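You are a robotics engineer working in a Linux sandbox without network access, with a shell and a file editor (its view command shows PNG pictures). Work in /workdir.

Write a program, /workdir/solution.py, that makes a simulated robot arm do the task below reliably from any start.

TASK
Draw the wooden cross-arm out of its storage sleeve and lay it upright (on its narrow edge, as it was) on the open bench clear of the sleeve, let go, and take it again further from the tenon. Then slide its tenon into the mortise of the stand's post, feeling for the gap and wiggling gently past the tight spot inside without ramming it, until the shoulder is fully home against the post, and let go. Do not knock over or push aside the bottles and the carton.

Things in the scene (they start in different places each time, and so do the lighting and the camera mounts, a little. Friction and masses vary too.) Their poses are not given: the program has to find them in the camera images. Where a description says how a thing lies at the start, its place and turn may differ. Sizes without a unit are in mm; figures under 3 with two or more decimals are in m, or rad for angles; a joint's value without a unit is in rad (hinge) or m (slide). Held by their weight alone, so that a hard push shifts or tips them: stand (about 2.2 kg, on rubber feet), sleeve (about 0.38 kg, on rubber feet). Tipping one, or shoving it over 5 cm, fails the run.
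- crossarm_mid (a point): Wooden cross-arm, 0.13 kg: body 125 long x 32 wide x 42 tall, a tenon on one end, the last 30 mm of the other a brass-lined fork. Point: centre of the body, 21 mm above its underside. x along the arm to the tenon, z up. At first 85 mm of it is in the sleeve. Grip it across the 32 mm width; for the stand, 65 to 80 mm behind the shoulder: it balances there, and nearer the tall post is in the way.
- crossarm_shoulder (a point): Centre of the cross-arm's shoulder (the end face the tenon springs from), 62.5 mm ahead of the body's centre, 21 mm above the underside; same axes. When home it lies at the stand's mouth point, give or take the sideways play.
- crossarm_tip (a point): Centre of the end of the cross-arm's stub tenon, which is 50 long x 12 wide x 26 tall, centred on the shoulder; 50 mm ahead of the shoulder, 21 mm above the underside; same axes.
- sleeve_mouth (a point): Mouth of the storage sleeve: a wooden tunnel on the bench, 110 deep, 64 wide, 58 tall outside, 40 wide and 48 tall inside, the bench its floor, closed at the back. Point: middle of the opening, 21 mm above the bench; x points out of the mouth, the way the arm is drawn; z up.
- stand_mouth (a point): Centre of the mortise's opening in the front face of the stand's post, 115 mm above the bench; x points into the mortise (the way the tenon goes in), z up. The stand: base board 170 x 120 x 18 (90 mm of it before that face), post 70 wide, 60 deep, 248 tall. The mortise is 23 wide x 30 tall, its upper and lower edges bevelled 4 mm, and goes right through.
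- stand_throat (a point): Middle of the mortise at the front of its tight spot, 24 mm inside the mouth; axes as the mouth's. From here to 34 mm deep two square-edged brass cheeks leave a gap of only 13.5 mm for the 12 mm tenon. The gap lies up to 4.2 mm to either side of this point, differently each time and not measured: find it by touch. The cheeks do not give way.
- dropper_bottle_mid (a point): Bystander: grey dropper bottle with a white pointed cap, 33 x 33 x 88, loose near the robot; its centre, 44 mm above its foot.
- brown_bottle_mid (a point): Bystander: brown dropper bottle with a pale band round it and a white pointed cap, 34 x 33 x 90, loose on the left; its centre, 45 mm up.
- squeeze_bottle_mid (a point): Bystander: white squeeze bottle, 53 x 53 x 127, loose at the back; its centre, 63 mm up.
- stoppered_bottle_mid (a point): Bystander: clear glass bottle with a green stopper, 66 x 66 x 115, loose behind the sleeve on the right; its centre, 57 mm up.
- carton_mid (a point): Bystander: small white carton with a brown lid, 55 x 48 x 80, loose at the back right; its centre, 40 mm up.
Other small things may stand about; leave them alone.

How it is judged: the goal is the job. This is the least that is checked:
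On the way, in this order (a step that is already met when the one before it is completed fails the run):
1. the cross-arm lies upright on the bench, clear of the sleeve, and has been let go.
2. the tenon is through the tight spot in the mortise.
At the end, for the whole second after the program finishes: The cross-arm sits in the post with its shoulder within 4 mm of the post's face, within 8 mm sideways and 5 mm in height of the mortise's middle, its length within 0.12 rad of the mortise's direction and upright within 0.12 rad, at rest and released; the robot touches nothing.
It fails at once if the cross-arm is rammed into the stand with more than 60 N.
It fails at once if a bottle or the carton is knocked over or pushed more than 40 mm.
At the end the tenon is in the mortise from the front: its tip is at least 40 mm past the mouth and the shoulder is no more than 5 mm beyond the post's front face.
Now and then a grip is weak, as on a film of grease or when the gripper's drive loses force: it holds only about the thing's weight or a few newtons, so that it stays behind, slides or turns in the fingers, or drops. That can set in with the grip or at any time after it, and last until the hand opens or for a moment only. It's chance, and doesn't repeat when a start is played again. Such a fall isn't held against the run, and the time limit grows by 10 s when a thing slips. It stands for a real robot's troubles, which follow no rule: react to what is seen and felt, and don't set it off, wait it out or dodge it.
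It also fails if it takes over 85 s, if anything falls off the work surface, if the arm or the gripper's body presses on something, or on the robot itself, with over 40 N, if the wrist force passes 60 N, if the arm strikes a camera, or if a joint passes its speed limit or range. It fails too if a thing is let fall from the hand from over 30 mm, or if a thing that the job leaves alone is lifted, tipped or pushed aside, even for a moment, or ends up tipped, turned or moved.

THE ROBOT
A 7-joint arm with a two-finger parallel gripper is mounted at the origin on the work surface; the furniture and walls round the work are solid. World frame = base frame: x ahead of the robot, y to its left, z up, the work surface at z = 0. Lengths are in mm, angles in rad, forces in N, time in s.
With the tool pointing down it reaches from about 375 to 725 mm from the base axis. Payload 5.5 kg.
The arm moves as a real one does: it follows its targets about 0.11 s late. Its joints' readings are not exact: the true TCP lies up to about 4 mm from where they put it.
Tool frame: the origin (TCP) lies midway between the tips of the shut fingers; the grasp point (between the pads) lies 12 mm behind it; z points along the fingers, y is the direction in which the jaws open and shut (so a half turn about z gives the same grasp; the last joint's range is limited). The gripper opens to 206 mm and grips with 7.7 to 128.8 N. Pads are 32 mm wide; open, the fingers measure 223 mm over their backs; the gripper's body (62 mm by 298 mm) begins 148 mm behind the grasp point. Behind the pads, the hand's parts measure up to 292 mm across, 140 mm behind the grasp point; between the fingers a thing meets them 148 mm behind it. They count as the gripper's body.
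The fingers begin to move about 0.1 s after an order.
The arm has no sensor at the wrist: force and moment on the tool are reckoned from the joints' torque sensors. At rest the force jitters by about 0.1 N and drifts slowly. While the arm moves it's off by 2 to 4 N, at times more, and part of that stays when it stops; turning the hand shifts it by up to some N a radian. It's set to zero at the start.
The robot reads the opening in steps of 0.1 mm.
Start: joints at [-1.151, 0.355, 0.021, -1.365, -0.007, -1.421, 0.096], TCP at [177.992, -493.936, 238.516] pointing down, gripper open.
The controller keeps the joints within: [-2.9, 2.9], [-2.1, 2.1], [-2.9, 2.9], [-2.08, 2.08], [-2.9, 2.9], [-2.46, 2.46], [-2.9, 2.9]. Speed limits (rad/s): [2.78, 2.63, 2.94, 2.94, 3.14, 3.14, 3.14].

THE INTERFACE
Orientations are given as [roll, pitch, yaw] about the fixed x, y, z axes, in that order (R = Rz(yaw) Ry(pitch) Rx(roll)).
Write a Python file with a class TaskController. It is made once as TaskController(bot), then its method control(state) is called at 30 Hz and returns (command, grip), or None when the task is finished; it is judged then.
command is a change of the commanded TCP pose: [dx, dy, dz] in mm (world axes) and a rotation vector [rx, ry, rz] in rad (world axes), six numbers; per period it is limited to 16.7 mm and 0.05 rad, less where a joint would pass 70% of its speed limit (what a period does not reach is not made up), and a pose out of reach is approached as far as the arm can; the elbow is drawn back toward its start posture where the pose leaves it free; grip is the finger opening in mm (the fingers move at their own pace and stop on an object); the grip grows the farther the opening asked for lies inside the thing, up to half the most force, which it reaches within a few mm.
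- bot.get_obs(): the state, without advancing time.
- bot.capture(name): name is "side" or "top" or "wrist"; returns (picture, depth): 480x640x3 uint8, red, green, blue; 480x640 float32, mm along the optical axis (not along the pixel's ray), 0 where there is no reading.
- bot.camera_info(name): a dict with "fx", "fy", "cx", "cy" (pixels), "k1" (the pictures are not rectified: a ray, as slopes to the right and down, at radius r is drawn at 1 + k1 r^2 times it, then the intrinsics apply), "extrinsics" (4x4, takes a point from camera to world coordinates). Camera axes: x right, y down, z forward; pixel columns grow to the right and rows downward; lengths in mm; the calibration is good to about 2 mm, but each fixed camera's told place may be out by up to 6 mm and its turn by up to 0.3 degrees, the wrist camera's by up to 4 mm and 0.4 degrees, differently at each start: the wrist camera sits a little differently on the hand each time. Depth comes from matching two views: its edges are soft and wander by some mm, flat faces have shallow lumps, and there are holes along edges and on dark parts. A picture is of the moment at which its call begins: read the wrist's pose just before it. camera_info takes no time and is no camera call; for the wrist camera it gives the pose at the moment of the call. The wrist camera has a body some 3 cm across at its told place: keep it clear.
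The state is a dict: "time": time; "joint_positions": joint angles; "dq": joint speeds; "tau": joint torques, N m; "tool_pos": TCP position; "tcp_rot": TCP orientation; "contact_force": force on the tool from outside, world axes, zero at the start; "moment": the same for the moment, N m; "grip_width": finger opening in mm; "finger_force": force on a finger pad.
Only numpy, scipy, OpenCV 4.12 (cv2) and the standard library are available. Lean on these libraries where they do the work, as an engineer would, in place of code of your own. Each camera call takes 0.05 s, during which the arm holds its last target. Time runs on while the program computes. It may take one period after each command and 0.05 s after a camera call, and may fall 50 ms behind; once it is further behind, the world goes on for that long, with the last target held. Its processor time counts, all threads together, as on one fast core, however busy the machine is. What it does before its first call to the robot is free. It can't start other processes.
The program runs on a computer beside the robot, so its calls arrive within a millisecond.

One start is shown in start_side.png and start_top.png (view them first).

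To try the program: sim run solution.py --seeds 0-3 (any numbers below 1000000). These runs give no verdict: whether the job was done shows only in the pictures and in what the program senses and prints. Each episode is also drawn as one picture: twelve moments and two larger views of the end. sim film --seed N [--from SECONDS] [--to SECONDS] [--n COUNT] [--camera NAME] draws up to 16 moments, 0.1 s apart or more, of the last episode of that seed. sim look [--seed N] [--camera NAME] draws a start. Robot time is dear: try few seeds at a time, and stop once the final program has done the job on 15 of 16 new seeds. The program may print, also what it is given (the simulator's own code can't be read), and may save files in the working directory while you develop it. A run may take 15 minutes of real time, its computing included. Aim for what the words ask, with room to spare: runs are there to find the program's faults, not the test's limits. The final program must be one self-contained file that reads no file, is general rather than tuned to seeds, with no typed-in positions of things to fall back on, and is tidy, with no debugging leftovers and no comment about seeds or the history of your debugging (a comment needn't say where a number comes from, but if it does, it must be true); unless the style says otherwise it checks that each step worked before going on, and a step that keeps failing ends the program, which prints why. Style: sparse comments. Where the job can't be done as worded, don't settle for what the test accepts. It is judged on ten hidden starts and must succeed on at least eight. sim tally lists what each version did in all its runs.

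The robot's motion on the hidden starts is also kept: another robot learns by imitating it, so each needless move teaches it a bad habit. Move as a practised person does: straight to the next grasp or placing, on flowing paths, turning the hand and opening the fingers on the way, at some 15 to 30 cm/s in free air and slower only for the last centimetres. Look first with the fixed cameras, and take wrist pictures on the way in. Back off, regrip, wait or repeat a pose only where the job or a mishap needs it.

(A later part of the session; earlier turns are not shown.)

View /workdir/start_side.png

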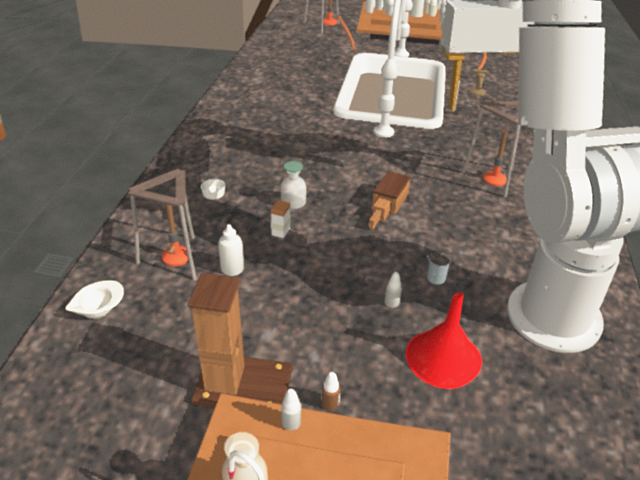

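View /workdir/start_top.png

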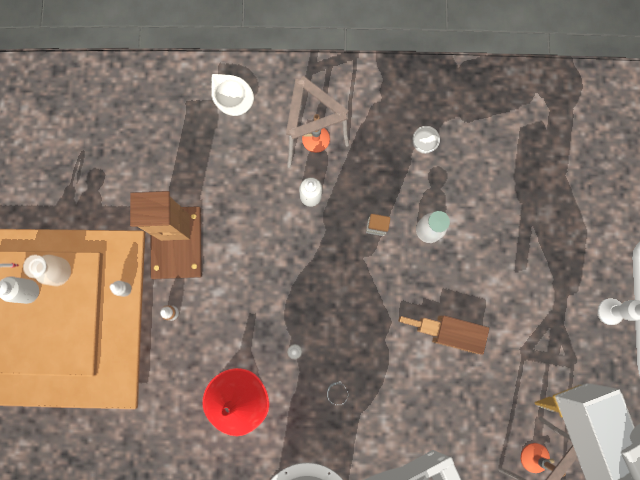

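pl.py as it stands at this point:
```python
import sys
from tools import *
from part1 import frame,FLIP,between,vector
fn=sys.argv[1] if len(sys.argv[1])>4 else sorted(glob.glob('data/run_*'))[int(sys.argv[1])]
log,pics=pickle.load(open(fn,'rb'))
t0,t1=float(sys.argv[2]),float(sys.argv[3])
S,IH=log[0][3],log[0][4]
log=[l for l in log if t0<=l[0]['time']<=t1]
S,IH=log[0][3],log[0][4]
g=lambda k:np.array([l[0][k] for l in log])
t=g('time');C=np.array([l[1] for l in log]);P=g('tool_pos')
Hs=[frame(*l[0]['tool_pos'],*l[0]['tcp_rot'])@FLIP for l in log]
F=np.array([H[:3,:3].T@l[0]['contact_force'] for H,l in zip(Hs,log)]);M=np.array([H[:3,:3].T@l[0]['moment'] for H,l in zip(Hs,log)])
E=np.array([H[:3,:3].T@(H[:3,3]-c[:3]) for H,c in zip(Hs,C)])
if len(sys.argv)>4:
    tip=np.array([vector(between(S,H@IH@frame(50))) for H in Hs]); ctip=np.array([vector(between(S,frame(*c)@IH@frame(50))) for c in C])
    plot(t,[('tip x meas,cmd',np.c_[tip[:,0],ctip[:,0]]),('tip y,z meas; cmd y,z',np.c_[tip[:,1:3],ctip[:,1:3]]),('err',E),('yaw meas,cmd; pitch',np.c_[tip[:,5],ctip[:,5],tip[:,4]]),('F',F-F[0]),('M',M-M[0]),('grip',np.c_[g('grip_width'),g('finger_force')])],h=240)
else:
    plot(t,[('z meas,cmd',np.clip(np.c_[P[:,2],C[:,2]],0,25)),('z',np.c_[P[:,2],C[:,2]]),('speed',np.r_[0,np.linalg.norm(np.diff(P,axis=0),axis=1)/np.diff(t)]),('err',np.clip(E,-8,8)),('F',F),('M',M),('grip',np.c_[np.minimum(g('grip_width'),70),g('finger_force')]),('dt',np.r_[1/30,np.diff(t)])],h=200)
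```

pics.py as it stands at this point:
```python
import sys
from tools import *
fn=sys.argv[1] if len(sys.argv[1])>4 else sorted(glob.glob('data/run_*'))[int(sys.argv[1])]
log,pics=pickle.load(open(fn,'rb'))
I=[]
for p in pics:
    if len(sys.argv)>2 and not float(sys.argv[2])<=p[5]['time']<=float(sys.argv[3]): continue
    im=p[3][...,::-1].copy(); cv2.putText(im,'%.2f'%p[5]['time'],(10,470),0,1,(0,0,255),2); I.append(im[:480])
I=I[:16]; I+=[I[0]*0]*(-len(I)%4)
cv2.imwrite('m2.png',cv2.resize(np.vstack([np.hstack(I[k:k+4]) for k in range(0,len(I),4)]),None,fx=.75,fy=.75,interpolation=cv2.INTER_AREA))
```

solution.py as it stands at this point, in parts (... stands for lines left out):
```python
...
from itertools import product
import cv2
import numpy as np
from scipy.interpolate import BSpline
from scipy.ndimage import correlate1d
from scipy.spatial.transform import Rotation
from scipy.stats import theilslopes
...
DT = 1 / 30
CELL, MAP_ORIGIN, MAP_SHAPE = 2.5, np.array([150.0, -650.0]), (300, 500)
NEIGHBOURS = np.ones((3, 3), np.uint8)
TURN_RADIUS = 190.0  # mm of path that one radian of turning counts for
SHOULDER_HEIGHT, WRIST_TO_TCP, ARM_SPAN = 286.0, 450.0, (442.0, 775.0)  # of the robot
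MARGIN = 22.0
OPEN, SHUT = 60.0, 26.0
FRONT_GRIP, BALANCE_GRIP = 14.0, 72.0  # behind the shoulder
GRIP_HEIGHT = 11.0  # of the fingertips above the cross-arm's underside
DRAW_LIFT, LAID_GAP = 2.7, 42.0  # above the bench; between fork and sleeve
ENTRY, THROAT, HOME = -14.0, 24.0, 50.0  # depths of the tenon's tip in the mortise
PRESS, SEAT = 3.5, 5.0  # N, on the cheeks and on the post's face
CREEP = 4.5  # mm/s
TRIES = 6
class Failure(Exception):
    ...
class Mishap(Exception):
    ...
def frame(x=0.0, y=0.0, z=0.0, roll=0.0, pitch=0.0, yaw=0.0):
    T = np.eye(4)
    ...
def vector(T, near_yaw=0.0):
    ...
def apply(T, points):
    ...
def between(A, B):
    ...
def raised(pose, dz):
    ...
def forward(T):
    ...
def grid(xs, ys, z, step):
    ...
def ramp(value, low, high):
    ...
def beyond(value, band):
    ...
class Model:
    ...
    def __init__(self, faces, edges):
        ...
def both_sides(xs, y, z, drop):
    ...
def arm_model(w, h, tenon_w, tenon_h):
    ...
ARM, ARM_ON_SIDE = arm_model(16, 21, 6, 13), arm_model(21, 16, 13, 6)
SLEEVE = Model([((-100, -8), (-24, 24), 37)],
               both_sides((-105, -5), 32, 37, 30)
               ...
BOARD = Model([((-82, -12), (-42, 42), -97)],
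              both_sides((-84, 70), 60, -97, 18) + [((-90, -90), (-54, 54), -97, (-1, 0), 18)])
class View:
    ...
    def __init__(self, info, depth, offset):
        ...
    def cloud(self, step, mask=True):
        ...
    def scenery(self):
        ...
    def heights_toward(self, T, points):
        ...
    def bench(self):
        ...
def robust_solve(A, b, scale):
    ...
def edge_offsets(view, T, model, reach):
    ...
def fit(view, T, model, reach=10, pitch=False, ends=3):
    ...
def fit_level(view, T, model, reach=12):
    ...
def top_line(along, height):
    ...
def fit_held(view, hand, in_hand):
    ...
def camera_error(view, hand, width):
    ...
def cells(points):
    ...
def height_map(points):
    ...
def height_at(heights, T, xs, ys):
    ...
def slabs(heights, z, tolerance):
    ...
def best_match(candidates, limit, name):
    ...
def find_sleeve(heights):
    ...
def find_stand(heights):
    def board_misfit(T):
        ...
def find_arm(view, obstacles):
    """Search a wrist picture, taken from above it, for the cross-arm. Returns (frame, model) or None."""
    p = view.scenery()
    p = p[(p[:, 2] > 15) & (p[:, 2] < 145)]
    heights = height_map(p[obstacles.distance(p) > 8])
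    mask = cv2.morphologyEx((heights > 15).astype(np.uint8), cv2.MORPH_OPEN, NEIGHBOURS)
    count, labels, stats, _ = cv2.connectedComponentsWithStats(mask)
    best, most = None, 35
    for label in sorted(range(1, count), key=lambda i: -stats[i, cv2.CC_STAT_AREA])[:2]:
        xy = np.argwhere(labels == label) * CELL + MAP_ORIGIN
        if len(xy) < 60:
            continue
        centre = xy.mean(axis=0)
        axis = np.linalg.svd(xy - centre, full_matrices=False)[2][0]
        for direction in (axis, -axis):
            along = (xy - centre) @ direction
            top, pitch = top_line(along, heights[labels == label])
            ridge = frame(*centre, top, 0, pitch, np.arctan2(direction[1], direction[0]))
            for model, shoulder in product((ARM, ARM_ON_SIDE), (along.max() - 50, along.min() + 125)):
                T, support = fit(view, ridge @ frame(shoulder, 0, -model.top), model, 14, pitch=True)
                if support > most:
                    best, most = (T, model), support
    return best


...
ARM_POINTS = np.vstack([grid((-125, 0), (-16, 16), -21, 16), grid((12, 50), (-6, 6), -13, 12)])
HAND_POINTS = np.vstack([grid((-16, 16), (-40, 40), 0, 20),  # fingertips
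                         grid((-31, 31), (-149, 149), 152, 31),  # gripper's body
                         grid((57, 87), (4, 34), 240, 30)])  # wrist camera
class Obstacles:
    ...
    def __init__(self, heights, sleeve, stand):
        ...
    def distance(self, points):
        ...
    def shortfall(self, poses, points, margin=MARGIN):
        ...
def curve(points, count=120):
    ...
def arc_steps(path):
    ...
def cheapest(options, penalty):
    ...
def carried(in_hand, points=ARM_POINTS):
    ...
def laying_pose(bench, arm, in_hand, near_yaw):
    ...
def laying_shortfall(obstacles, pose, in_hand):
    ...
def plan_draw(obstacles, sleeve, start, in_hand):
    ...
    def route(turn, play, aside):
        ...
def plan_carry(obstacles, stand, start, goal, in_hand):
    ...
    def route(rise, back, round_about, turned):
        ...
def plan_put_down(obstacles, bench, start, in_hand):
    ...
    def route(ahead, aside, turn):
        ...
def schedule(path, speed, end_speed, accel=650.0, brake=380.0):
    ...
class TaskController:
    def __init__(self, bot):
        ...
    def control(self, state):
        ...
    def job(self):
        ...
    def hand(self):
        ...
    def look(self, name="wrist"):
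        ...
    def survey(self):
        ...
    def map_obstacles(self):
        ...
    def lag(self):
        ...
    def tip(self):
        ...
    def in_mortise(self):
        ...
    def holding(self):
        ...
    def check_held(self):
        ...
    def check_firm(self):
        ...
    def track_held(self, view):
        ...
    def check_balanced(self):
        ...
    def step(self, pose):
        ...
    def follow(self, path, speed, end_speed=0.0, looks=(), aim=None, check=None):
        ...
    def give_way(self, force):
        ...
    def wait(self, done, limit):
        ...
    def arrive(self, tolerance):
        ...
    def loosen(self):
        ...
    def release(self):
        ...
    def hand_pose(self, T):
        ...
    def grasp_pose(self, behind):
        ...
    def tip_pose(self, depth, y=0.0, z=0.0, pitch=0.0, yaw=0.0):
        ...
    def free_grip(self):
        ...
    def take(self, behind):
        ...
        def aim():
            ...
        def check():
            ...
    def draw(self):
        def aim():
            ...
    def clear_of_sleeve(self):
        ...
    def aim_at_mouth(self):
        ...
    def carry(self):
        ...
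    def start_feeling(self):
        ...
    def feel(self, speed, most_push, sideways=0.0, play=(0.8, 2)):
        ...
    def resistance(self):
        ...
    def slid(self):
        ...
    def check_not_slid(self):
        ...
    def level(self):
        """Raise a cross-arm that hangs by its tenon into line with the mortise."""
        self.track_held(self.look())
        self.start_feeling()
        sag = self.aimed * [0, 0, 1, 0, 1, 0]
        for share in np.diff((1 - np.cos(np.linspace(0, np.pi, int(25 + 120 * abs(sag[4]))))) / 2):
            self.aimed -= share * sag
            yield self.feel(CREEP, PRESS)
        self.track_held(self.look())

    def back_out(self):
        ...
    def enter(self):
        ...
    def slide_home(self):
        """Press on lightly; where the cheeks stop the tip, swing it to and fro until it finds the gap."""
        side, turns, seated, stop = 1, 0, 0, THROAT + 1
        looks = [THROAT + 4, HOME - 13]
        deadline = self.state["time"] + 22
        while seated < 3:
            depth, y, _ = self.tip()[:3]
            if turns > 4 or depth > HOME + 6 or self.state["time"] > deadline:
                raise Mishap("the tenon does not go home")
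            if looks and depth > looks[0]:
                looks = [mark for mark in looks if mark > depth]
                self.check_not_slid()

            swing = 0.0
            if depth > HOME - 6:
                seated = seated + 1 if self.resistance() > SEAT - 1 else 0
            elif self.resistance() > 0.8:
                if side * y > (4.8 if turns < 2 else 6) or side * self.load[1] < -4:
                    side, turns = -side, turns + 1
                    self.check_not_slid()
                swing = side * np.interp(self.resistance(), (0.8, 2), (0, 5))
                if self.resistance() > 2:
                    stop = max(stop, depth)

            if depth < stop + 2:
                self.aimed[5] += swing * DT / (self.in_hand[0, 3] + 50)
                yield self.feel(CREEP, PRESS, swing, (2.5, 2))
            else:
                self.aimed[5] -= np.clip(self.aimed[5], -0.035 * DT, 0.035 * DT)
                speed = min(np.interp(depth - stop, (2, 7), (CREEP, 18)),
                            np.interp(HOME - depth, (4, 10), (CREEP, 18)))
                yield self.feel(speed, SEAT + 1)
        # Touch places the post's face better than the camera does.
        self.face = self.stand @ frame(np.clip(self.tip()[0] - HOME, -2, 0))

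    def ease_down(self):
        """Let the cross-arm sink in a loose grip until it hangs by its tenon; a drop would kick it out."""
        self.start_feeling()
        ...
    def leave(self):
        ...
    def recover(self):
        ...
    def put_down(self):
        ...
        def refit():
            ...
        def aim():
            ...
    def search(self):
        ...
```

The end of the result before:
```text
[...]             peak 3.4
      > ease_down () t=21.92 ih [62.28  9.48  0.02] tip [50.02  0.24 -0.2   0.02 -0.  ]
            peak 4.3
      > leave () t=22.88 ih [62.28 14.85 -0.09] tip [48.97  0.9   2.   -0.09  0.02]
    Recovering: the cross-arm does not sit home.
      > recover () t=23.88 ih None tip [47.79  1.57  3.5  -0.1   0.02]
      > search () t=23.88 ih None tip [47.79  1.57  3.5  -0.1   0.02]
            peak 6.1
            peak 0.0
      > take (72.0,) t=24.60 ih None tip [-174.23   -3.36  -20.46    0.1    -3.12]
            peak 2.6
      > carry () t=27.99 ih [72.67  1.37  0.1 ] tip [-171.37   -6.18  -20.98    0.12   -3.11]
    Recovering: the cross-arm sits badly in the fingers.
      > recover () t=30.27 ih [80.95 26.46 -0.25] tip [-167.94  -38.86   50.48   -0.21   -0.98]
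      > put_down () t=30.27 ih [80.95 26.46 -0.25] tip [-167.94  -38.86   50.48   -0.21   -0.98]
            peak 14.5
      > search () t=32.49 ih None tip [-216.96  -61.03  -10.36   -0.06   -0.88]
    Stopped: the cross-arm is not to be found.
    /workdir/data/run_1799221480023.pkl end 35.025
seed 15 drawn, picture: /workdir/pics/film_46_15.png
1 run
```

```bash
cd /workdir && python3 pl.py /workdir/data/run_1799221480023.pkl 13 24 i; python3 pics.py /workdir/data/run_1799221480023.pkl 13 25
```

View /workdir/m.png

View /workdir/m2.png

View /workdir/pics/film_46_15.png

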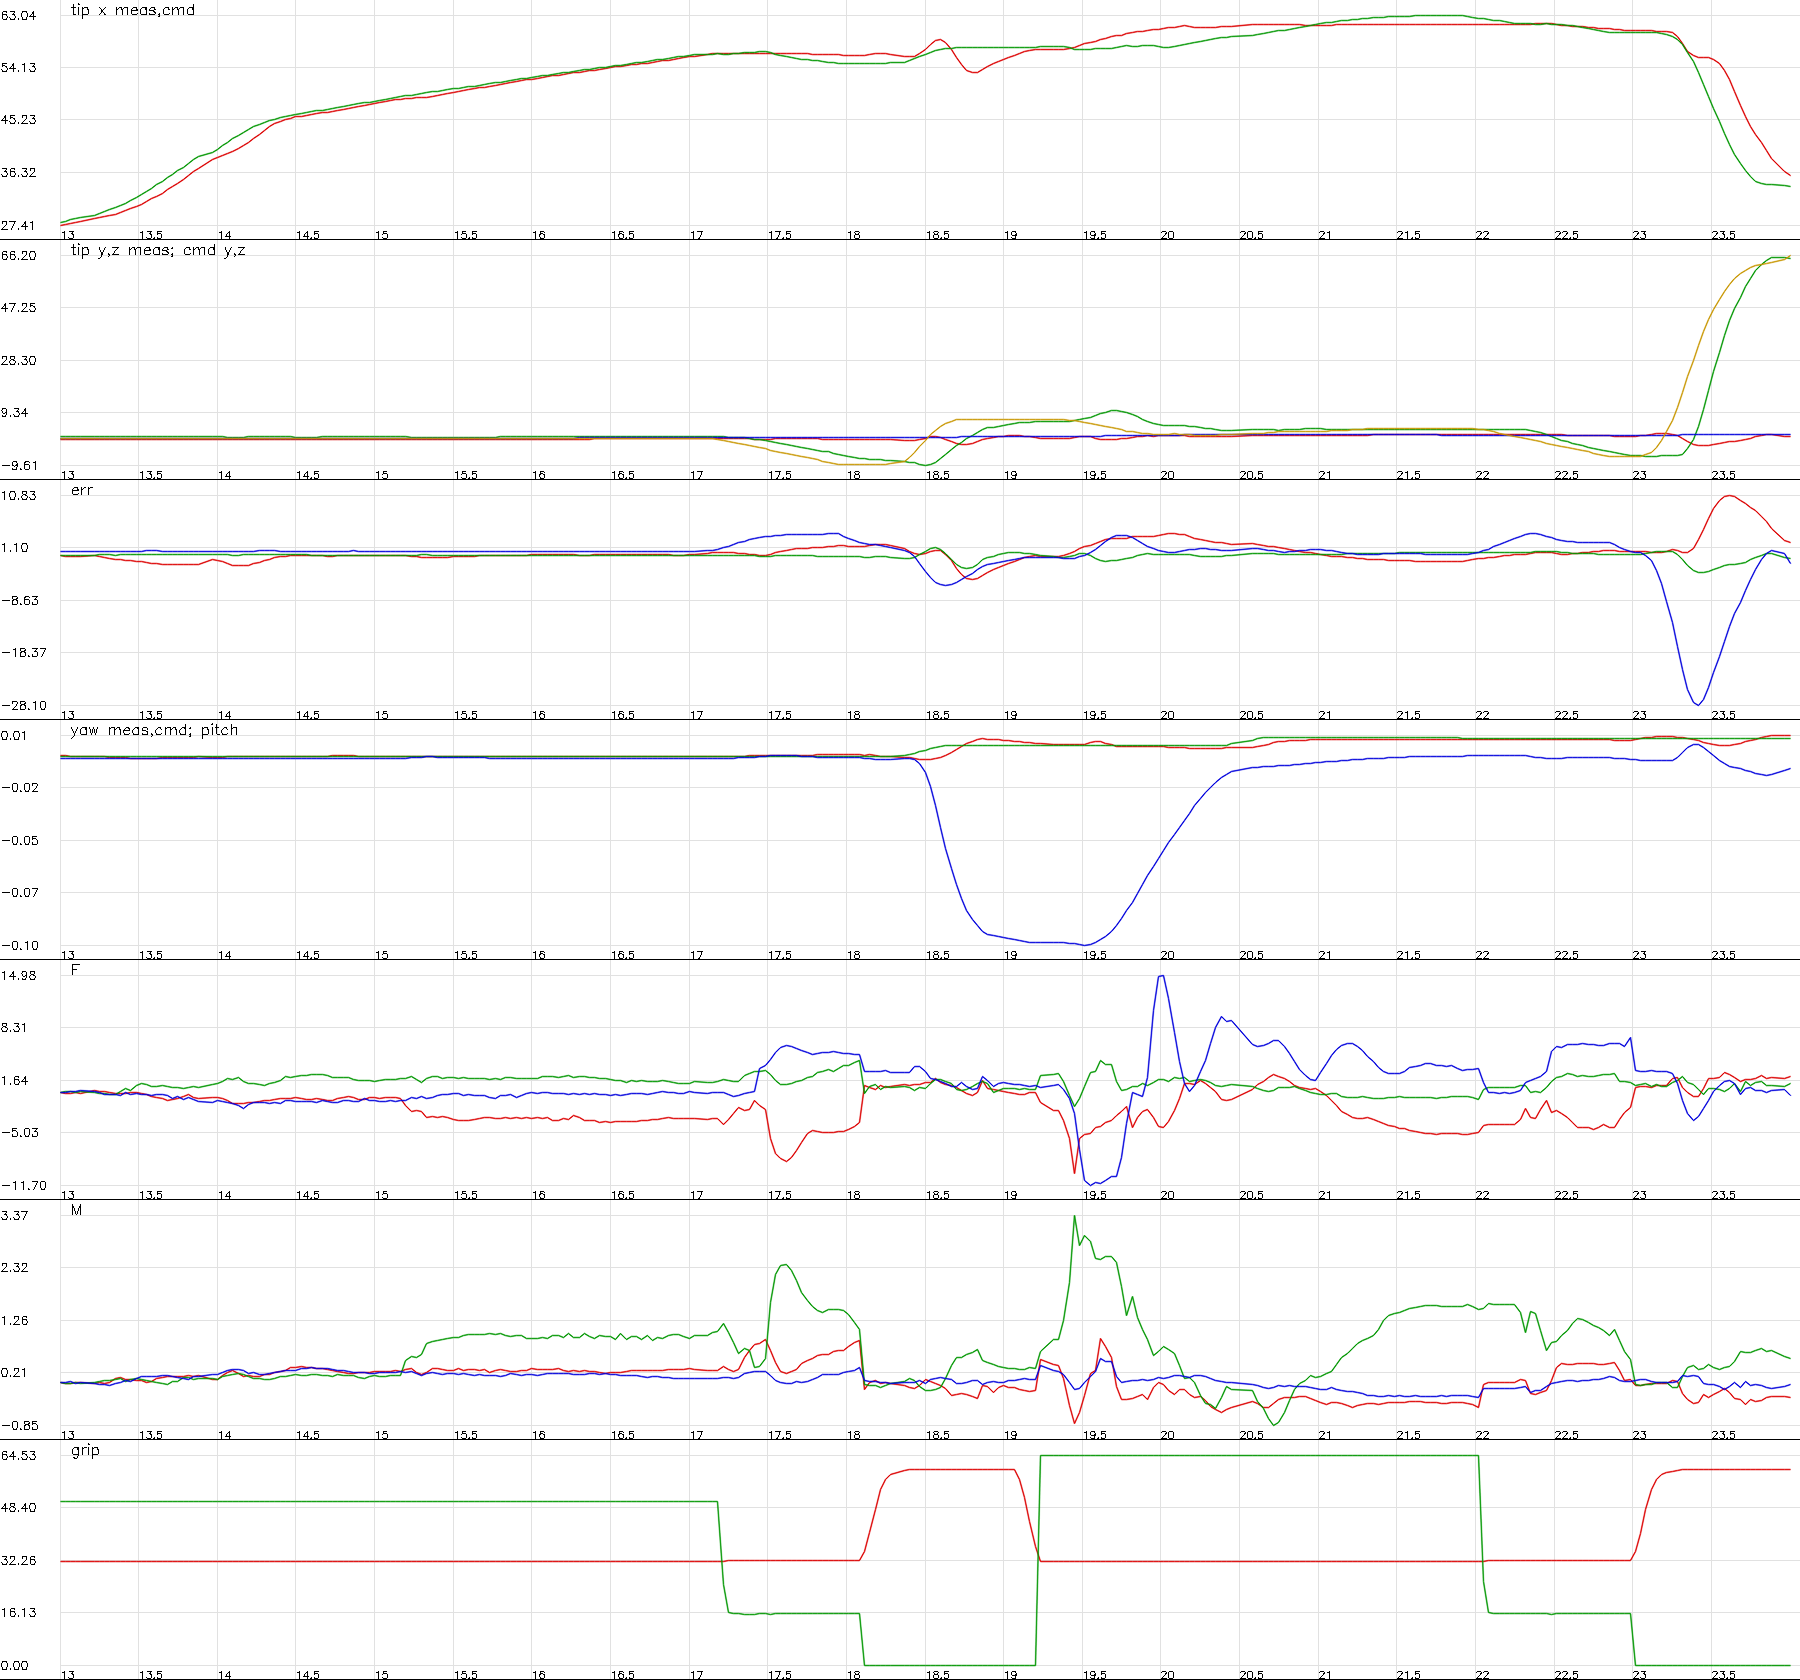

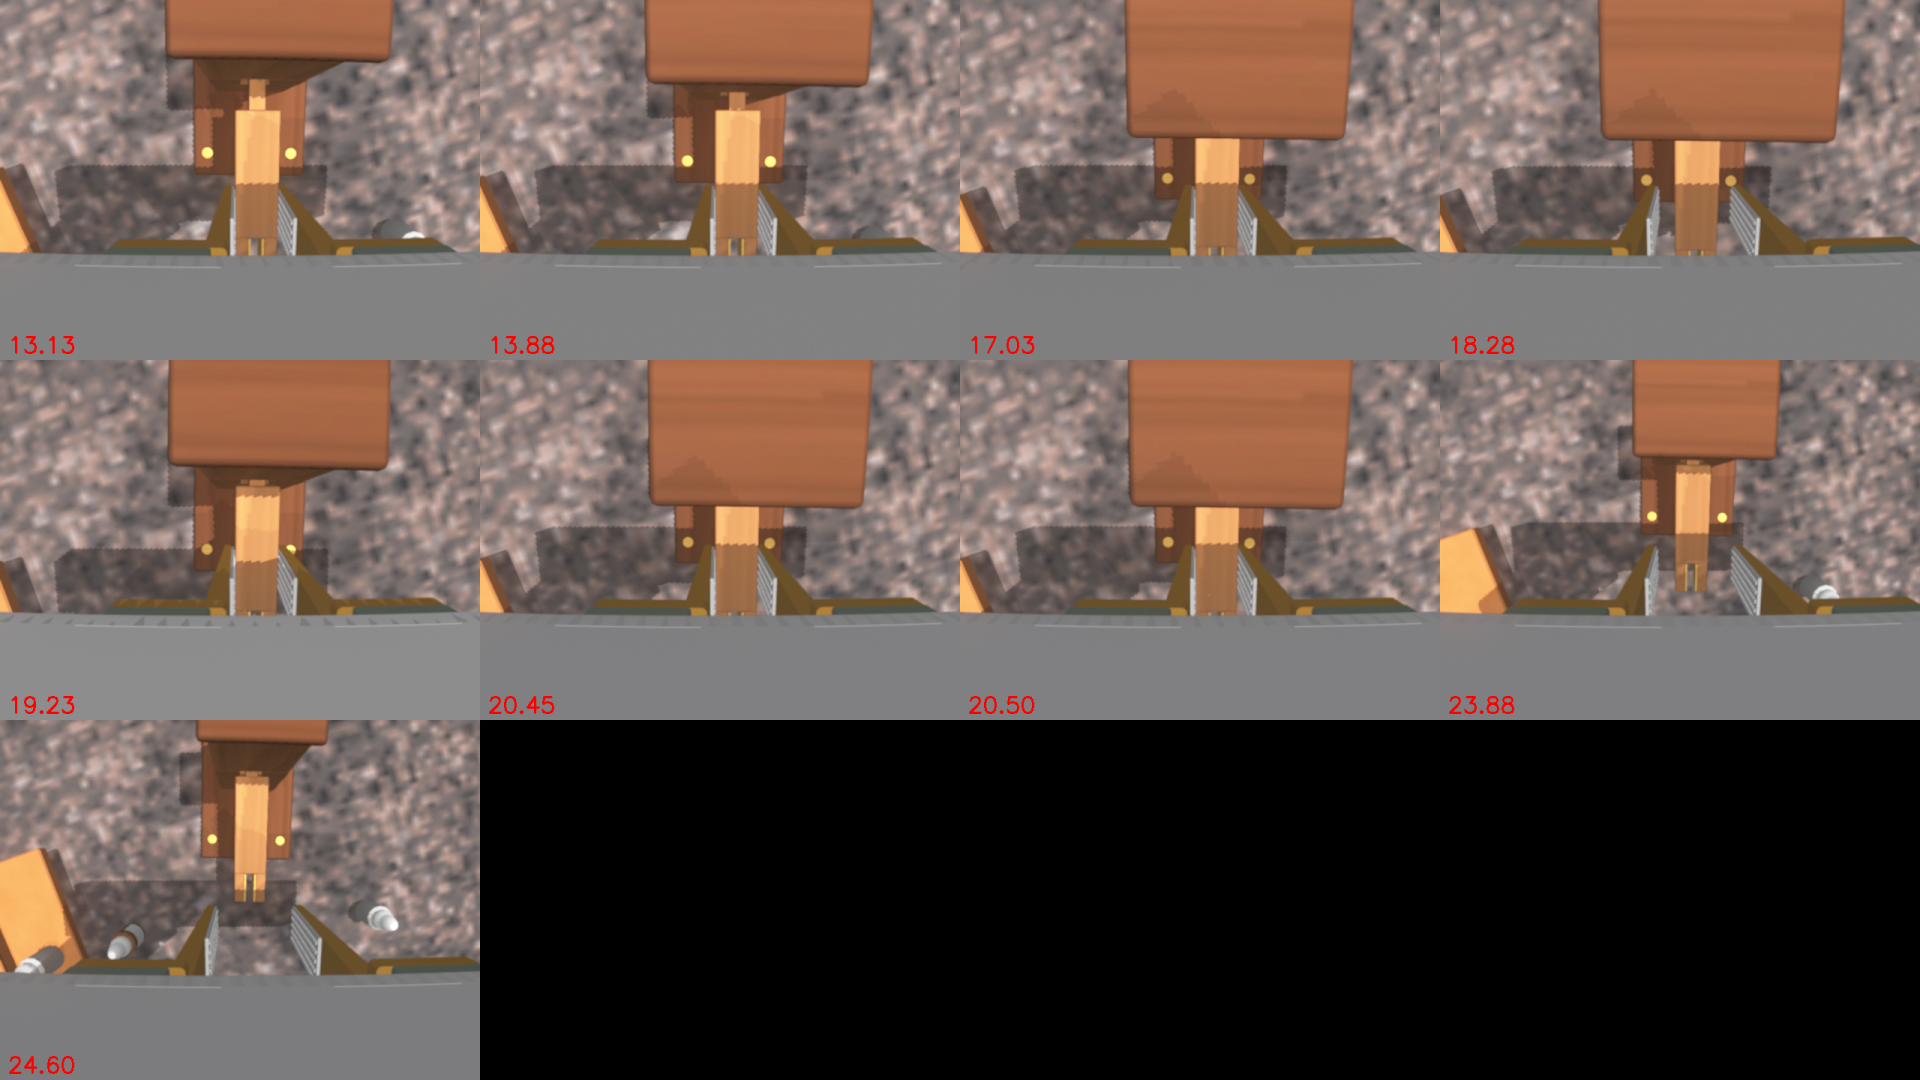

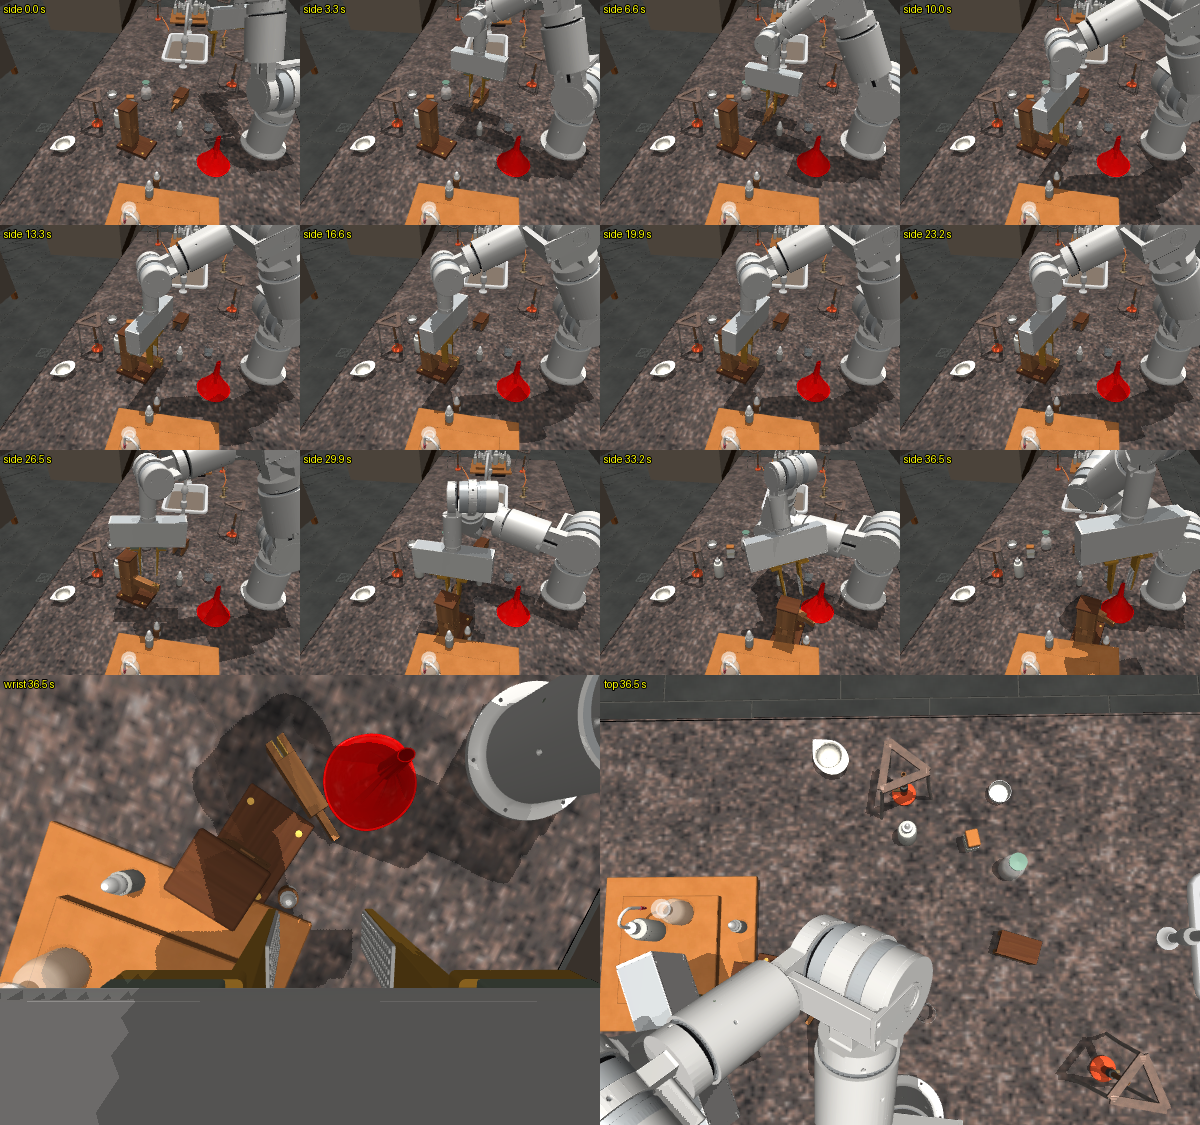

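```bash
cd /workdir && python3 - <<'E'
s=open('solution.py').read()
def rep(a,b):
    global s
    assert s.count(a)==1,(a,s.count(a))
    s=s.replace(a,b)
rep('''model, 14, pitch=True)
                if support > most:
''','''model, 14, pitch=True)
                # A part may be hidden, as the tenon is in the post, but it cannot be seen through.
                support -= np.count_nonzero(view.heights_toward(T, model.faces) < model.faces[:, 2] - 15)
                if support > most:
''')
rep('''                seated = seated + 1 if self.resistance() > SEAT - 1 else 0
''','''                # Past home, a light resistance is the seated cross-arm sliding in a weak grip.
                seated = seated + 1 if self.resistance() > (SEAT - 1 if depth < HOME + 1.5 else 1) else 0
''')
rep('''        # Touch places the post's face better than the camera does.
        self.face = self.stand @ frame(np.clip(self.tip()[0] - HOME, -2, 0))
''','''
        # Touch places the post's face better than the camera does.
        felt = self.tip()[0] - HOME
        self.face = self.stand @ frame(np.clip(felt, -2, -0.7))
        self.in_hand = self.in_hand @ frame(-max(felt, 0))
''')
rep('''int(25 + 120 * abs(sag[4]))''','''int(25 + 350 * abs(sag[4]))''')
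open('solution.py','w').write(s)
E
cat > srch.py <<'E'
import sys,pickle,glob
import numpy as np
from solution import *
np.set_printoptions(precision=2,suppress=True,linewidth=200)
# every recorded wrist picture taken from high up with open fingers, after the draw
for fn in sorted(glob.glob('data/run_*')):
    try: log,pics=pickle.load(open(fn,'rb'))
    except Exception: continue
    if len(log[-1])<7 or pics[0][1]!='top': continue
    top=View(pics[0][2],pics[0][4].astype(np.float32),0); h0=height_map(apply(np.linalg.inv(top.bench()),top.cloud(1)))
    ts=np.array([l[0]['time'] for l in log])
    for p in pics[2:]:
        st=p[5]
        if st['time']<5.5 or st['grip_width']<50 or st['tool_pos'][2]<150: continue
        l=log[min(np.searchsorted(ts,st['time'])+1,len(log)-1)]
        v=View(p[2],p[4].astype(np.float32),0); S,_=fit_level(v,l[3],BOARD)
        f=find_arm(v,Obstacles(h0,l[6],S))
        print(fn[-10:-4],'%.1f z%.0f'%(st['time'],st['tool_pos'][2]),None if f is None else (vector(between(S,f[0]))[[0,1,2,4,5]],'side' if f[1] is ARM_ON_SIDE else 'up'),' logged',vector(between(S,l[5]))[[0,1,2,4,5]])
E
python3 srch.py
```

```text
778662 16.3 z175 (array([-127.54,   -0.24,  -15.57,    0.1 ,    3.13]), 'up')  logged [-2.04 -4.47 -2.59 -0.11 -0.01]
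783558 18.8 z181 (array([-128.17,    3.3 ,  -15.9 ,    0.1 ,    3.13]), 'up')  logged [-1.99  2.78 -2.69 -0.1  -0.01]
905525 20.0 z175 (array([-127.02,   -0.51,  -15.62,    0.11,    3.14]), 'up')  logged [-1.97 -4.45 -2.45 -0.1  -0.01]
066898 17.1 z168 (array([-124.63,   -0.59,  -15.41,    0.11,    3.14]), 'up')  logged [ 0.16  0.09 -2.36 -0.1   0.  ]
067377 22.4 z167 (array([-125.47,   -3.01,  -14.63,    0.09,   -3.13]), 'up')  logged [-0.58 -4.51 -2.55 -0.1   0.01]
158766 17.9 z167 (array([-127.01,   -1.04,  -15.35,    0.1 ,   -3.14]), 'up')  logged [-4.13 -1.04 -2.59 -0.1   0.  ]
158943 16.8 z167 (array([-126.14,   -2.59,  -15.46,    0.11,   -3.13]), 'up')  logged [-6.21 -1.05 -3.09 -0.1   0.01]
258897 9.7 z190 (array([ -21.11, -113.89,  -94.57,    0.  ,    0.18]), 'up')  logged [ -21.63 -113.08  -94.68    0.      0.18]
258897 9.8 z190 (array([ -21.41, -114.1 ,  -94.58,    0.  ,    0.18]), 'up')  logged [ -21.86 -113.32  -94.6     0.      0.18]
258897 10.3 z161 (array([ -21.49, -113.58,  -94.75,    0.  ,    0.19]), 'up')  logged [ -21.61 -112.75  -94.65    0.      0.19]
258897 25.0 z167 (array([-127.  ,   -8.4 ,  -16.62,    0.11,   -3.12]), 'up')  logged [-3.34 -4.51 -3.79 -0.1   0.02]
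411694 22.2 z168 (array([-127.23,   -4.45,  -15.66,    0.11,   -3.12]), 'up')  logged [-2.45 -4.18 -3.19 -0.09  0.01]
474883 25.9 z166 (array([-3.89, -4.27, -2.99, -0.1 , -0.01]), 'up')  logged [-4.4  -3.08 -2.94 -0.1  -0.01]
678994 18.3 z163 None  logged [-5.25  1.18 -2.43 -0.1   0.01]
681544 17.9 z165 (array([-128.09,   -0.97,  -14.85,    0.1 ,    3.14]), 'up')  logged [-0.78 -2.25 -2.55 -0.1  -0.  ]
681750 18.9 z165 (array([-3.14,  1.67, -2.6 , -0.1 ,  0.  ]), 'up')  logged [-5.88  3.35 -2.64 -0.1   0.  ]
688776 19.9 z163 None  logged [-4.67  4.28 -3.29 -0.1  -0.01]
984464 18.3 z164 (array([-125.75,   -3.29,  -15.27,    0.1 ,   -3.1 ]), 'up')  logged [-4.4   1.18 -2.95 -0.1   0.04]
003619 23.7 z168 (array([-49.08, 212.5 , -71.59,   0.  ,   2.95]), 'side')  logged [-4.44 -4.   -3.32 -0.1  -0.  ]
122984 11.2 z190 (array([-136.45,   73.57,  -99.7 ,    0.  ,    1.22]), 'side')  logged [-137.93   72.76  -99.79    0.      1.22]
123275 10.7 z191 (array([-111.14,  -58.49,  -92.11,   -0.06,    0.74]), 'side')  logged [-108.1   -60.48  -92.07   -0.06    0.74]
125030 10.2 z191 (array([-123.47,  -68.46,  -99.33,   -0.  ,   -0.13]), 'side')  logged [-120.37  -66.44  -99.29   -0.     -0.13]
496330 21.6 z166 (array([-125.95,   -5.7 ,  -15.43,    0.1 ,   -3.13]), 'up')  logged [-4.84 -4.82 -3.1  -0.1   0.01]
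509003 20.2 z165 (array([-128.08,   -0.12,  -14.99,    0.11,   -3.13]), 'up')  logged [-0.42  2.56 -2.13 -0.1   0.01]
800748 13.7 z190 (array([-53.18,  -0.96, -67.14,  -0.22,   0.  ]), 'up')  logged [-53.36   1.14 -67.26  -0.22  -0.  ]
800748 13.9 z190 (array([-53.23,  -1.31, -67.33,  -0.22,  -0.  ]), 'up')  logged [-53.62   0.9  -67.23  -0.22  -0.  ]
800748 14.3 z178 (array([-54.35,  -0.59, -67.23,  -0.22,  -0.01]), 'up')  logged [-54.7    1.64 -67.25  -0.22  -0.01]
800748 33.2 z165 (array([-101.76,  126.56,  -76.62,    0.  ,   -2.97]), 'up')  logged [-3.14 -2.54 -2.73 -0.09  0.01]
894024 21.7 z165 (array([-125.97,    0.71,  -14.88,    0.1 ,    3.14]), 'up')  logged [-0.85  1.21 -2.78 -0.1  -0.  ]
480023 23.9 z169 (array([-126.16,   -3.65,  -15.57,    0.11,   -3.11]), 'up')  logged [-3.04 -3.57 -2.56 -0.1   0.03]
480023 24.6 z191 (array([-124.95,   -2.27,  -15.42,    0.11,   -3.12]), 'up')  logged [-124.43   -6.3   -15.27    0.1    -3.12]
480023 26.3 z184 (array([-79.2 ,   2.44,  -7.28,  -0.03,   2.98]), 'up')  logged [-122.14   -0.46  -15.07    0.1    -3.14]
480023 26.7 z176 (array([-1.61,  0.78, -2.8 , -0.1 ,  0.03]), 'up')  logged [-121.69    0.07  -15.59    0.11   -3.11]
480023 33.9 z263 None  logged [-248.91  -22.68  -13.32   -0.06   -0.88]
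480023 35.0 z332 None  logged [-248.91  -22.68  -13.32   -0.06   -0.88]
```

```bash
cd /workdir && python3 - <<'E'
s=open('solution.py').read()
def rep(a,b):
    global s
    assert s.count(a)==1,(a,s.count(a))
    s=s.replace(a,b)
rep('''            for model, shoulder in product((ARM, ARM_ON_SIDE), (along.max() - 50, along.min() + 125)):
                T, support = fit(view, ridge @ frame(shoulder, 0, -model.top), model, 14, pitch=True)
                # A part may be hidden, as the tenon is in the post, but it cannot be seen through.
                support -= np.count_nonzero(view.heights_toward(T, model.faces) < model.faces[:, 2] - 15)
                if support > most:
''','''            for model, shoulder in product((ARM, ARM_ON_SIDE), along.max() + np.array([-50, -25, 0])):
                T, support = fit(view, ridge @ frame(shoulder, 0, -model.top), model, 14, pitch=True)
                # A part may be hidden, as the tenon is in the post, but it cannot be seen through.
                through = np.count_nonzero(view.heights_toward(T, model.faces) < model.faces[:, 2] - 12)
                if support: DBG.append((support,through,model is ARM,vector(T)))
                if support > most and through < 8:
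''')
s=s.replace('TRIES = 6\n','TRIES = 6\nDBG=[]\n')
open('sol_dbg.py','w').write(s)
E
sed -e 's/from solution import/from sol_dbg import/' srch.py > srch2.py; cat >> srch2.py <<'E'
        print('       ',[(int(a),int(b),'u' if c else 's',int(between(S,frame(*d))[0,3]),round(vector(between(S,frame(*d)))[5],1)) for a,b,c,d in DBG]); DBG.clear()
E
python3 srch2.py | sed 's/np.float64//g'
```

```text
778662 16.3 z175 (array([-3.85, -1.36, -2.61, -0.11, -0.01]), 'up')  logged [-2.04 -4.47 -2.59 -0.11 -0.01]
        [(63, 45, 'u', -47, (0.0)), (113, 0, 'u', -3, (-0.0)), (44, 115, 's', -55, (-0.1)), (38, 23, 's', -4, (-0.1)), (108, 57, 'u', -127, (3.1)), (108, 58, 'u', -127, (3.1)), (58, 166, 's', -127, (3.1)), (58, 166, 's', -127, (3.1))]
783558 18.8 z181 (array([-4.22,  2.03, -2.91, -0.1 , -0.01]), 'up')  logged [-1.99  2.78 -2.69 -0.1  -0.01]
        [(111, 0, 'u', -4, (-0.0)), (45, 127, 's', -54, (-0.1)), (60, 57, 's', -4, (-0.0)), (103, 48, 'u', -128, (3.1)), (55, 164, 's', -127, (3.1))]
905525 20.0 z175 (array([-3.38, -1.18, -2.48, -0.1 , -0.01]), 'up')  logged [-1.97 -4.45 -2.45 -0.1  -0.01]
        [(64, 51, 'u', -46, (0.0)), (114, 0, 'u', -3, (-0.0)), (49, 130, 's', -55, (-0.1)), (106, 58, 'u', -127, (3.1)), (104, 58, 'u', -127, (3.1)), (58, 177, 's', -127, (3.1)), (37, 156, 's', -126, (-3.0))]
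066898 17.1 z168 (array([-2.65, -0.73, -2.58, -0.1 , -0.  ]), 'up')  logged [ 0.16  0.09 -2.36 -0.1   0.  ]
        [(114, 0, 'u', -2, (-0.0)), (52, 132, 's', -53, (-0.1)), (74, 37, 'u', -94, (-3.1)), (101, 52, 'u', -124, (-3.1)), (54, 165, 's', -124, (3.1))]
067377 22.4 z167 (array([-2.48, -1.29, -2.85, -0.1 ,  0.01]), 'up')  logged [-0.58 -4.51 -2.55 -0.1   0.01]
        [(112, 0, 'u', -2, (0.0)), (47, 118, 's', -53, (0.0)), (39, 34, 's', -3, (-0.1)), (76, 38, 'u', -95, (-3.1)), (106, 56, 'u', -125, (-3.1)), (41, 116, 's', -95, (-3.1)), (35, 140, 's', -125, (-3.0))]
158766 17.9 z167 (array([-3.03, -0.82, -2.67, -0.1 ,  0.  ]), 'up')  logged [-4.13 -1.04 -2.59 -0.1   0.  ]
        [(114, 0, 'u', -3, (0.0)), (49, 128, 's', -54, (0.0)), (41, 35, 's', -4, (-0.1)), (107, 48, 'u', -126, (-3.1)), (39, 104, 's', -96, (3.1))]
158943 16.8 z167 (array([-3.34, -1.54, -3.1 , -0.09,  0.01]), 'up')  logged [-6.21 -1.05 -3.09 -0.1   0.01]
        [(110, 0, 'u', -3, (0.0)), (46, 133, 's', -59, (0.1)), (108, 52, 'u', -126, (-3.1)), (106, 53, 'u', -126, (-3.1)), (58, 151, 's', -126, (-3.1)), (55, 148, 's', -125, (-3.1))]
258897 9.7 z190 (array([ -21.09, -113.89,  -94.57,    0.  ,    0.18]), 'up')  logged [ -21.63 -113.08  -94.68    0.      0.18]
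        [(145, 0, 'u', -21, (0.2)), (56, 100, 'u', 24, (0.2)), (82, 116, 's', -20, (0.2)), (30, 250, 's', 26, (0.1)), (76, 36, 'u', -114, (-3.0)), (101, 63, 'u', -142, (-3.0)), (101, 64, 'u', -142, (-3.0)), (41, 114, 's', -114, (-3.0)), (56, 170, 's', -140, (-3.0)), (36, 150, 's', -139, (-2.8))]
258897 9.8 z190 (array([ -21.41, -114.1 ,  -94.58,    0.  ,    0.18]), 'up')  logged [ -21.86 -113.32  -94.6     0.      0.18]
        [(147, 0, 'u', -21, (0.2)), (62, 105, 'u', 24, (0.2)), (53, 87, 's', -20, (0.1)), (73, 39, 'u', -113, (-3.0)), (103, 61, 'u', -143, (-3.0)), (39, 111, 's', -111, (-3.0))]
258897 10.3 z161 (array([ -21.49, -113.58,  -94.75,    0.  ,    0.19]), 'up')  logged [ -21.61 -112.75  -94.65    0.      0.19]
        [(143, 0, 'u', -21, (0.2)), (61, 99, 'u', 23, (0.2)), (65, 86, 's', -20, (0.1)), (32, 223, 's', 24, (0.2)), (74, 39, 'u', -111, (-2.9)), (103, 61, 'u', -142, (-2.9)), (102, 61, 'u', -142, (-2.9)), (39, 100, 's', -110, (-2.9)), (53, 172, 's', -139, (-2.9)), (54, 168, 's', -139, (-2.9))]
258897 25.0 z167 None  logged [-3.34 -4.51 -3.79 -0.1   0.02]
        [(59, 69, 'u', -53, (0.0)), (50, 125, 's', -53, (0.1)), (103, 56, 'u', -126, (-3.1)), (102, 57, 'u', -127, (-3.1)), (55, 169, 's', -125, (-3.1)), (53, 158, 's', -126, (-3.1))]
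411694 22.2 z168 (array([-3.42, -2.51, -3.13, -0.09,  0.01]), 'up')  logged [-2.45 -4.18 -3.19 -0.09  0.01]
        [(58, 70, 'u', -54, (0.0)), (109, 0, 'u', -3, (0.0)), (54, 127, 's', -54, (0.1)), (44, 127, 's', -54, (-0.0)), (40, 31, 's', -4, (-0.1)), (107, 53, 'u', -127, (-3.1)), (104, 57, 'u', -127, (-3.1)), (33, 144, 's', -125, (-3.0)), (57, 175, 's', -126, (-3.1))]
474883 25.9 z166 (array([-50.34, 212.69, -71.51,   0.  ,   2.94]), 'side')  logged [-4.4  -3.08 -2.94 -0.1  -0.01]
        [(49, 95, 'u', -62, (-0.0)), (38, 180, 's', -73, (-0.1)), (52, 119, 's', -55, (-0.1)), (102, 57, 'u', -128, (3.1)), (53, 163, 's', -125, (3.1)), (41, 0, 'u', -51, (3.0)), (50, 0, 's', -50, (2.9))]
678994 18.3 z163 (array([-3.6 ,  1.81, -2.47, -0.1 ,  0.01]), 'up')  logged [-5.25  1.18 -2.43 -0.1   0.01]
        [(55, 63, 'u', -51, (-0.0)), (109, 0, 'u', -3, (0.0)), (48, 152, 's', -63, (-0.1)), (51, 131, 's', -55, (0.1)), (41, 38, 's', -4, (-0.1)), (101, 46, 'u', -128, (-3.1)), (34, 123, 's', -125, (-3.0))]
681544 17.9 z165 (array([-3.54, -1.34, -2.55, -0.1 , -0.  ]), 'up')  logged [-0.78 -2.25 -2.55 -0.1  -0.  ]
        [(59, 68, 'u', -54, (-0.0)), (113, 0, 'u', -3, (-0.0)), (47, 118, 's', -55, (-0.0)), (43, 97, 's', -47, (-0.1)), (62, 59, 's', -4, (-0.0)), (102, 63, 'u', -128, (3.1)), (57, 172, 's', -127, (3.1)), (40, 148, 's', -126, (3.0))]
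681750 18.9 z165 None  logged [-5.88  3.35 -2.64 -0.1   0.  ]
        [(37, 179, 's', -70, (-0.1)), (50, 128, 's', -55, (0.1)), (73, 35, 'u', -94, (3.1)), (107, 45, 'u', -126, (-3.1)), (106, 45, 'u', -126, (-3.1)), (39, 109, 's', -95, (-3.1)), (56, 155, 's', -126, (-3.1)), (54, 143, 's', -125, (3.1))]
688776 19.9 z163 (array([-86.88,  94.24, -76.84,   0.  ,  -2.81]), 'up')  logged [-4.67  4.28 -3.29 -0.1  -0.01]
        [(58, 68, 'u', -52, (0.1)), (41, 198, 's', -80, (0.1)), (51, 117, 's', -54, (0.0)), (55, 0, 'u', -86, (-2.8)), (41, 106, 's', -27, (-2.7)), (55, 0, 's', -89, (-2.8))]
984464 18.3 z164 (array([-2.7 ,  1.86, -3.01, -0.09,  0.04]), 'up')  logged [-4.4   1.18 -2.95 -0.1   0.04]
        [(46, 70, 'u', -52, (-0.0)), (110, 0, 'u', -2, (0.0)), (47, 139, 's', -58, (-0.0)), (49, 123, 's', -53, (-0.0)), (44, 36, 's', -3, (-0.1)), (76, 34, 'u', -96, (-3.1)), (106, 42, 'u', -126, (-3.1)), (41, 92, 's', -95, (-3.1))]
003619 23.7 z168 (array([-3.68, -5.28, -3.3 , -0.1 , -0.  ]), 'up')  logged [-4.44 -4.   -3.32 -0.1  -0.  ]
        [(105, 0, 'u', -3, (-0.0)), (58, 65, 's', -4, (-0.0)), (97, 60, 'u', -127, (3.1)), (95, 61, 'u', -127, (3.1)), (54, 175, 's', -125, (3.1)), (54, 173, 's', -125, (3.1)), (42, 0, 'u', -50, (3.0)), (43, 0, 'u', -50, (3.0)), (44, 0, 's', -49, (2.9)), (29, 0, 's', -48, (3.0))]
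122984 11.2 z190 (array([-136.45,   73.57,  -99.7 ,    0.  ,    1.22]), 'side')  logged [-137.93   72.76  -99.79    0.      1.22]
        [(81, 0, 'u', -141, (1.3)), (54, 6, 'u', -122, (1.2)), (160, 0, 's', -136, (1.2)), (72, 45, 's', -127, (1.3)), (63, 15, 'u', -182, (-1.9)), (51, 15, 'u', -178, (-1.9)), (85, 15, 's', -159, (-1.8)), (118, 37, 's', -178, (-1.9)), (117, 37, 's', -178, (-1.9))]
123275 10.7 z191 (array([-111.15,  -58.49,  -92.08,   -0.06,    0.74]), 'side')  logged [-108.1   -60.48  -92.07   -0.06    0.74]
        [(82, 0, 'u', -107, (0.7)), (157, 0, 's', -111, (0.7)), (65, 34, 's', -70, (0.6)), (45, 5, 'u', -164, (-2.4)), (38, 5, 'u', -171, (-2.5)), (74, 15, 's', -169, (-2.5)), (108, 0, 's', -203, (-2.4))]
125030 10.2 z191 (array([-123.47,  -68.46,  -99.33,   -0.  ,   -0.13]), 'side')  logged [-120.37  -66.44  -99.29   -0.     -0.13]
        [(88, 0, 'u', -124, (-0.1)), (45, 1, 'u', -76, (-0.0)), (149, 0, 's', -123, (-0.1)), (62, 28, 's', -75, (-0.0)), (36, 3, 'u', -202, (-3.1)), (61, 38, 'u', -247, (3.0)), (61, 38, 'u', -247, (3.0)), (81, 14, 's', -199, (3.1)), (114, 53, 's', -246, (3.0)), (112, 54, 's', -246, (3.0))]
496330 21.6 z166 (array([-3.26, -4.21, -3.08, -0.1 ,  0.01]), 'up')  logged [-4.84 -4.82 -3.1  -0.1   0.01]
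        [(55, 69, 'u', -53, (0.0)), (108, 0, 'u', -3, (0.0)), (45, 111, 's', -54, (-0.0)), (45, 99, 's', -51, (-0.1)), (41, 35, 's', -4, (-0.1)), (105, 51, 'u', -126, (-3.1)), (49, 148, 's', -122, (-3.1)), (38, 124, 's', -123, (-3.0))]
509003 20.2 z165 (array([-3.93,  1.38, -2.26, -0.1 ,  0.01]), 'up')  logged [-0.42  2.56 -2.13 -0.1   0.01]
        [(114, 0, 'u', -3, (0.0)), (45, 126, 's', -55, (-0.0)), (62, 51, 's', -4, (0.0)), (108, 56, 'u', -128, (-3.1)), (40, 95, 's', -96, (3.1)), (54, 160, 's', -128, (3.1))]
800748 13.7 z190 (array([-53.18,  -0.96, -67.14,  -0.22,   0.  ]), 'up')  logged [-53.36   1.14 -67.26  -0.22  -0.  ]
        [(151, 0, 'u', -53, (0.0)), (61, 55, 'u', -5, (-0.0)), (82, 118, 's', -54, (-0.0)), (77, 37, 'u', -144, (-3.1)), (108, 59, 'u', -174, (-3.1)), (109, 59, 'u', -174, (-3.1)), (34, 101, 's', -132, (-3.1)), (58, 173, 's', -174, (-3.1)), (59, 39, 'u', 20, (0.2)), (59, 0, 's', -27, (0.1)), (63, 91, 's', 19, (0.2)), (39, 129, 's', -34, (-2.9))]
800748 13.9 z190 (array([-53.23,  -1.31, -67.33,  -0.22,  -0.  ]), 'up')  logged [-53.62   0.9  -67.23  -0.22  -0.  ]
        [(151, 0, 'u', -53, (-0.0)), (59, 56, 'u', -5, (-0.0)), (83, 120, 's', -54, (-0.0)), (29, 153, 's', -7, (-0.1)), (79, 37, 'u', -145, (3.1)), (107, 62, 'u', -173, (-3.1)), (109, 62, 'u', -173, (-3.1)), (43, 113, 's', -147, (3.1)), (56, 172, 's', -174, (-3.1)), (59, 38, 'u', 19, (0.2)), (63, 88, 's', 19, (0.2)), (43, 107, 's', -41, (-2.9))]
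800748 14.3 z178 (array([-54.35,  -0.59, -67.23,  -0.22,  -0.01]), 'up')  logged [-54.7    1.64 -67.25  -0.22  -0.01]
        [(148, 0, 'u', -54, (-0.0)), (63, 55, 'u', -6, (-0.0)), (79, 123, 's', -55, (-0.0)), (76, 39, 'u', -145, (3.1)), (106, 61, 'u', -175, (3.1)), (106, 61, 'u', -175, (3.1)), (58, 180, 's', -176, (-3.1)), (54, 178, 's', -176, (-3.1)), (59, 39, 'u', 21, (0.2)), (62, 91, 's', 20, (0.2)), (26, 200, 's', -14, (-2.8))]
800748 33.2 z165 None  logged [-3.14 -2.54 -2.73 -0.09  0.01]
        [(37, 182, 's', -69, (-0.1)), (49, 125, 's', -54, (-0.0)), (100, 56, 'u', -126, (-3.1)), (100, 56, 'u', -126, (-3.1)), (52, 163, 's', -124, (-3.1)), (53, 161, 's', -124, (-3.1)), (59, 39, 'u', 20, (0.2)), (63, 91, 's', 19, (0.2))]
894024 21.7 z165 None  logged [-0.85  1.21 -2.78 -0.1  -0.  ]
        [(48, 123, 's', -53, (-0.0)), (106, 56, 'u', -125, (3.1)), (104, 56, 'u', -126, (3.1)), (52, 173, 's', -125, (-3.1)), (35, 143, 's', -125, (-3.0))]
480023 23.9 z169 (array([-3.04,  0.16, -2.5 , -0.1 ,  0.03]), 'up')  logged [-3.04 -3.57 -2.56 -0.1   0.03]
        [(108, 0, 'u', -3, (0.0)), (50, 125, 's', -55, (-0.0)), (101, 44, 'u', -125, (-3.1)), (56, 140, 's', -126, (-3.1))]
480023 24.6 z191 (array([-2.2 , -0.1 , -2.87, -0.1 ,  0.02]), 'up')  logged [-124.43   -6.3   -15.27    0.1    -3.12]
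        [(65, 42, 'u', -45, (0.0)), (111, 0, 'u', -2, (0.0)), (53, 119, 's', -52, (0.1)), (63, 63, 's', -2, (0.0)), (105, 50, 'u', -124, (-3.1)), (41, 156, 's', -124, (-3.1))]
480023 26.3 z184 (array([-3.  , -0.93, -1.93, -0.11,  0.01]), 'up')  logged [-122.14   -0.46  -15.07    0.1    -3.14]
        [(73, 0, 'u', -3, (0.0)), (42, 0, 'u', -79, (3.0)), (75, 60, 'u', -126, (-3.1)), (24, 78, 's', -98, (3.1)), (43, 156, 's', -126, (-3.1))]
480023 26.7 z176 (array([-1.6 ,  0.78, -2.8 , -0.1 ,  0.03]), 'up')  logged [-121.69    0.07  -15.59    0.11   -3.11]
        [(88, 0, 'u', -1, (0.0)), (51, 127, 's', -55, (0.1)), (51, 37, 's', -4, (0.0)), (63, 33, 'u', -96, (-3.1)), (84, 57, 'u', -124, (-3.1)), (32, 131, 's', -123, (-3.0))]
480023 33.9 z263 None  logged [-248.91  -22.68  -13.32   -0.06   -0.88]
        [(24, 12, 'u', -331, (0.4))]
480023 35.0 z332 (array([-357.2 ,  152.18, -116.91,   -0.01,    1.63]), 'up')  logged [-248.91  -22.68  -13.32   -0.06   -0.88]
        [(56, 0, 'u', -357, (1.6)), (55, 0, 's', -352, (1.6)), (25, 8, 's', -335, (0.5))]
```

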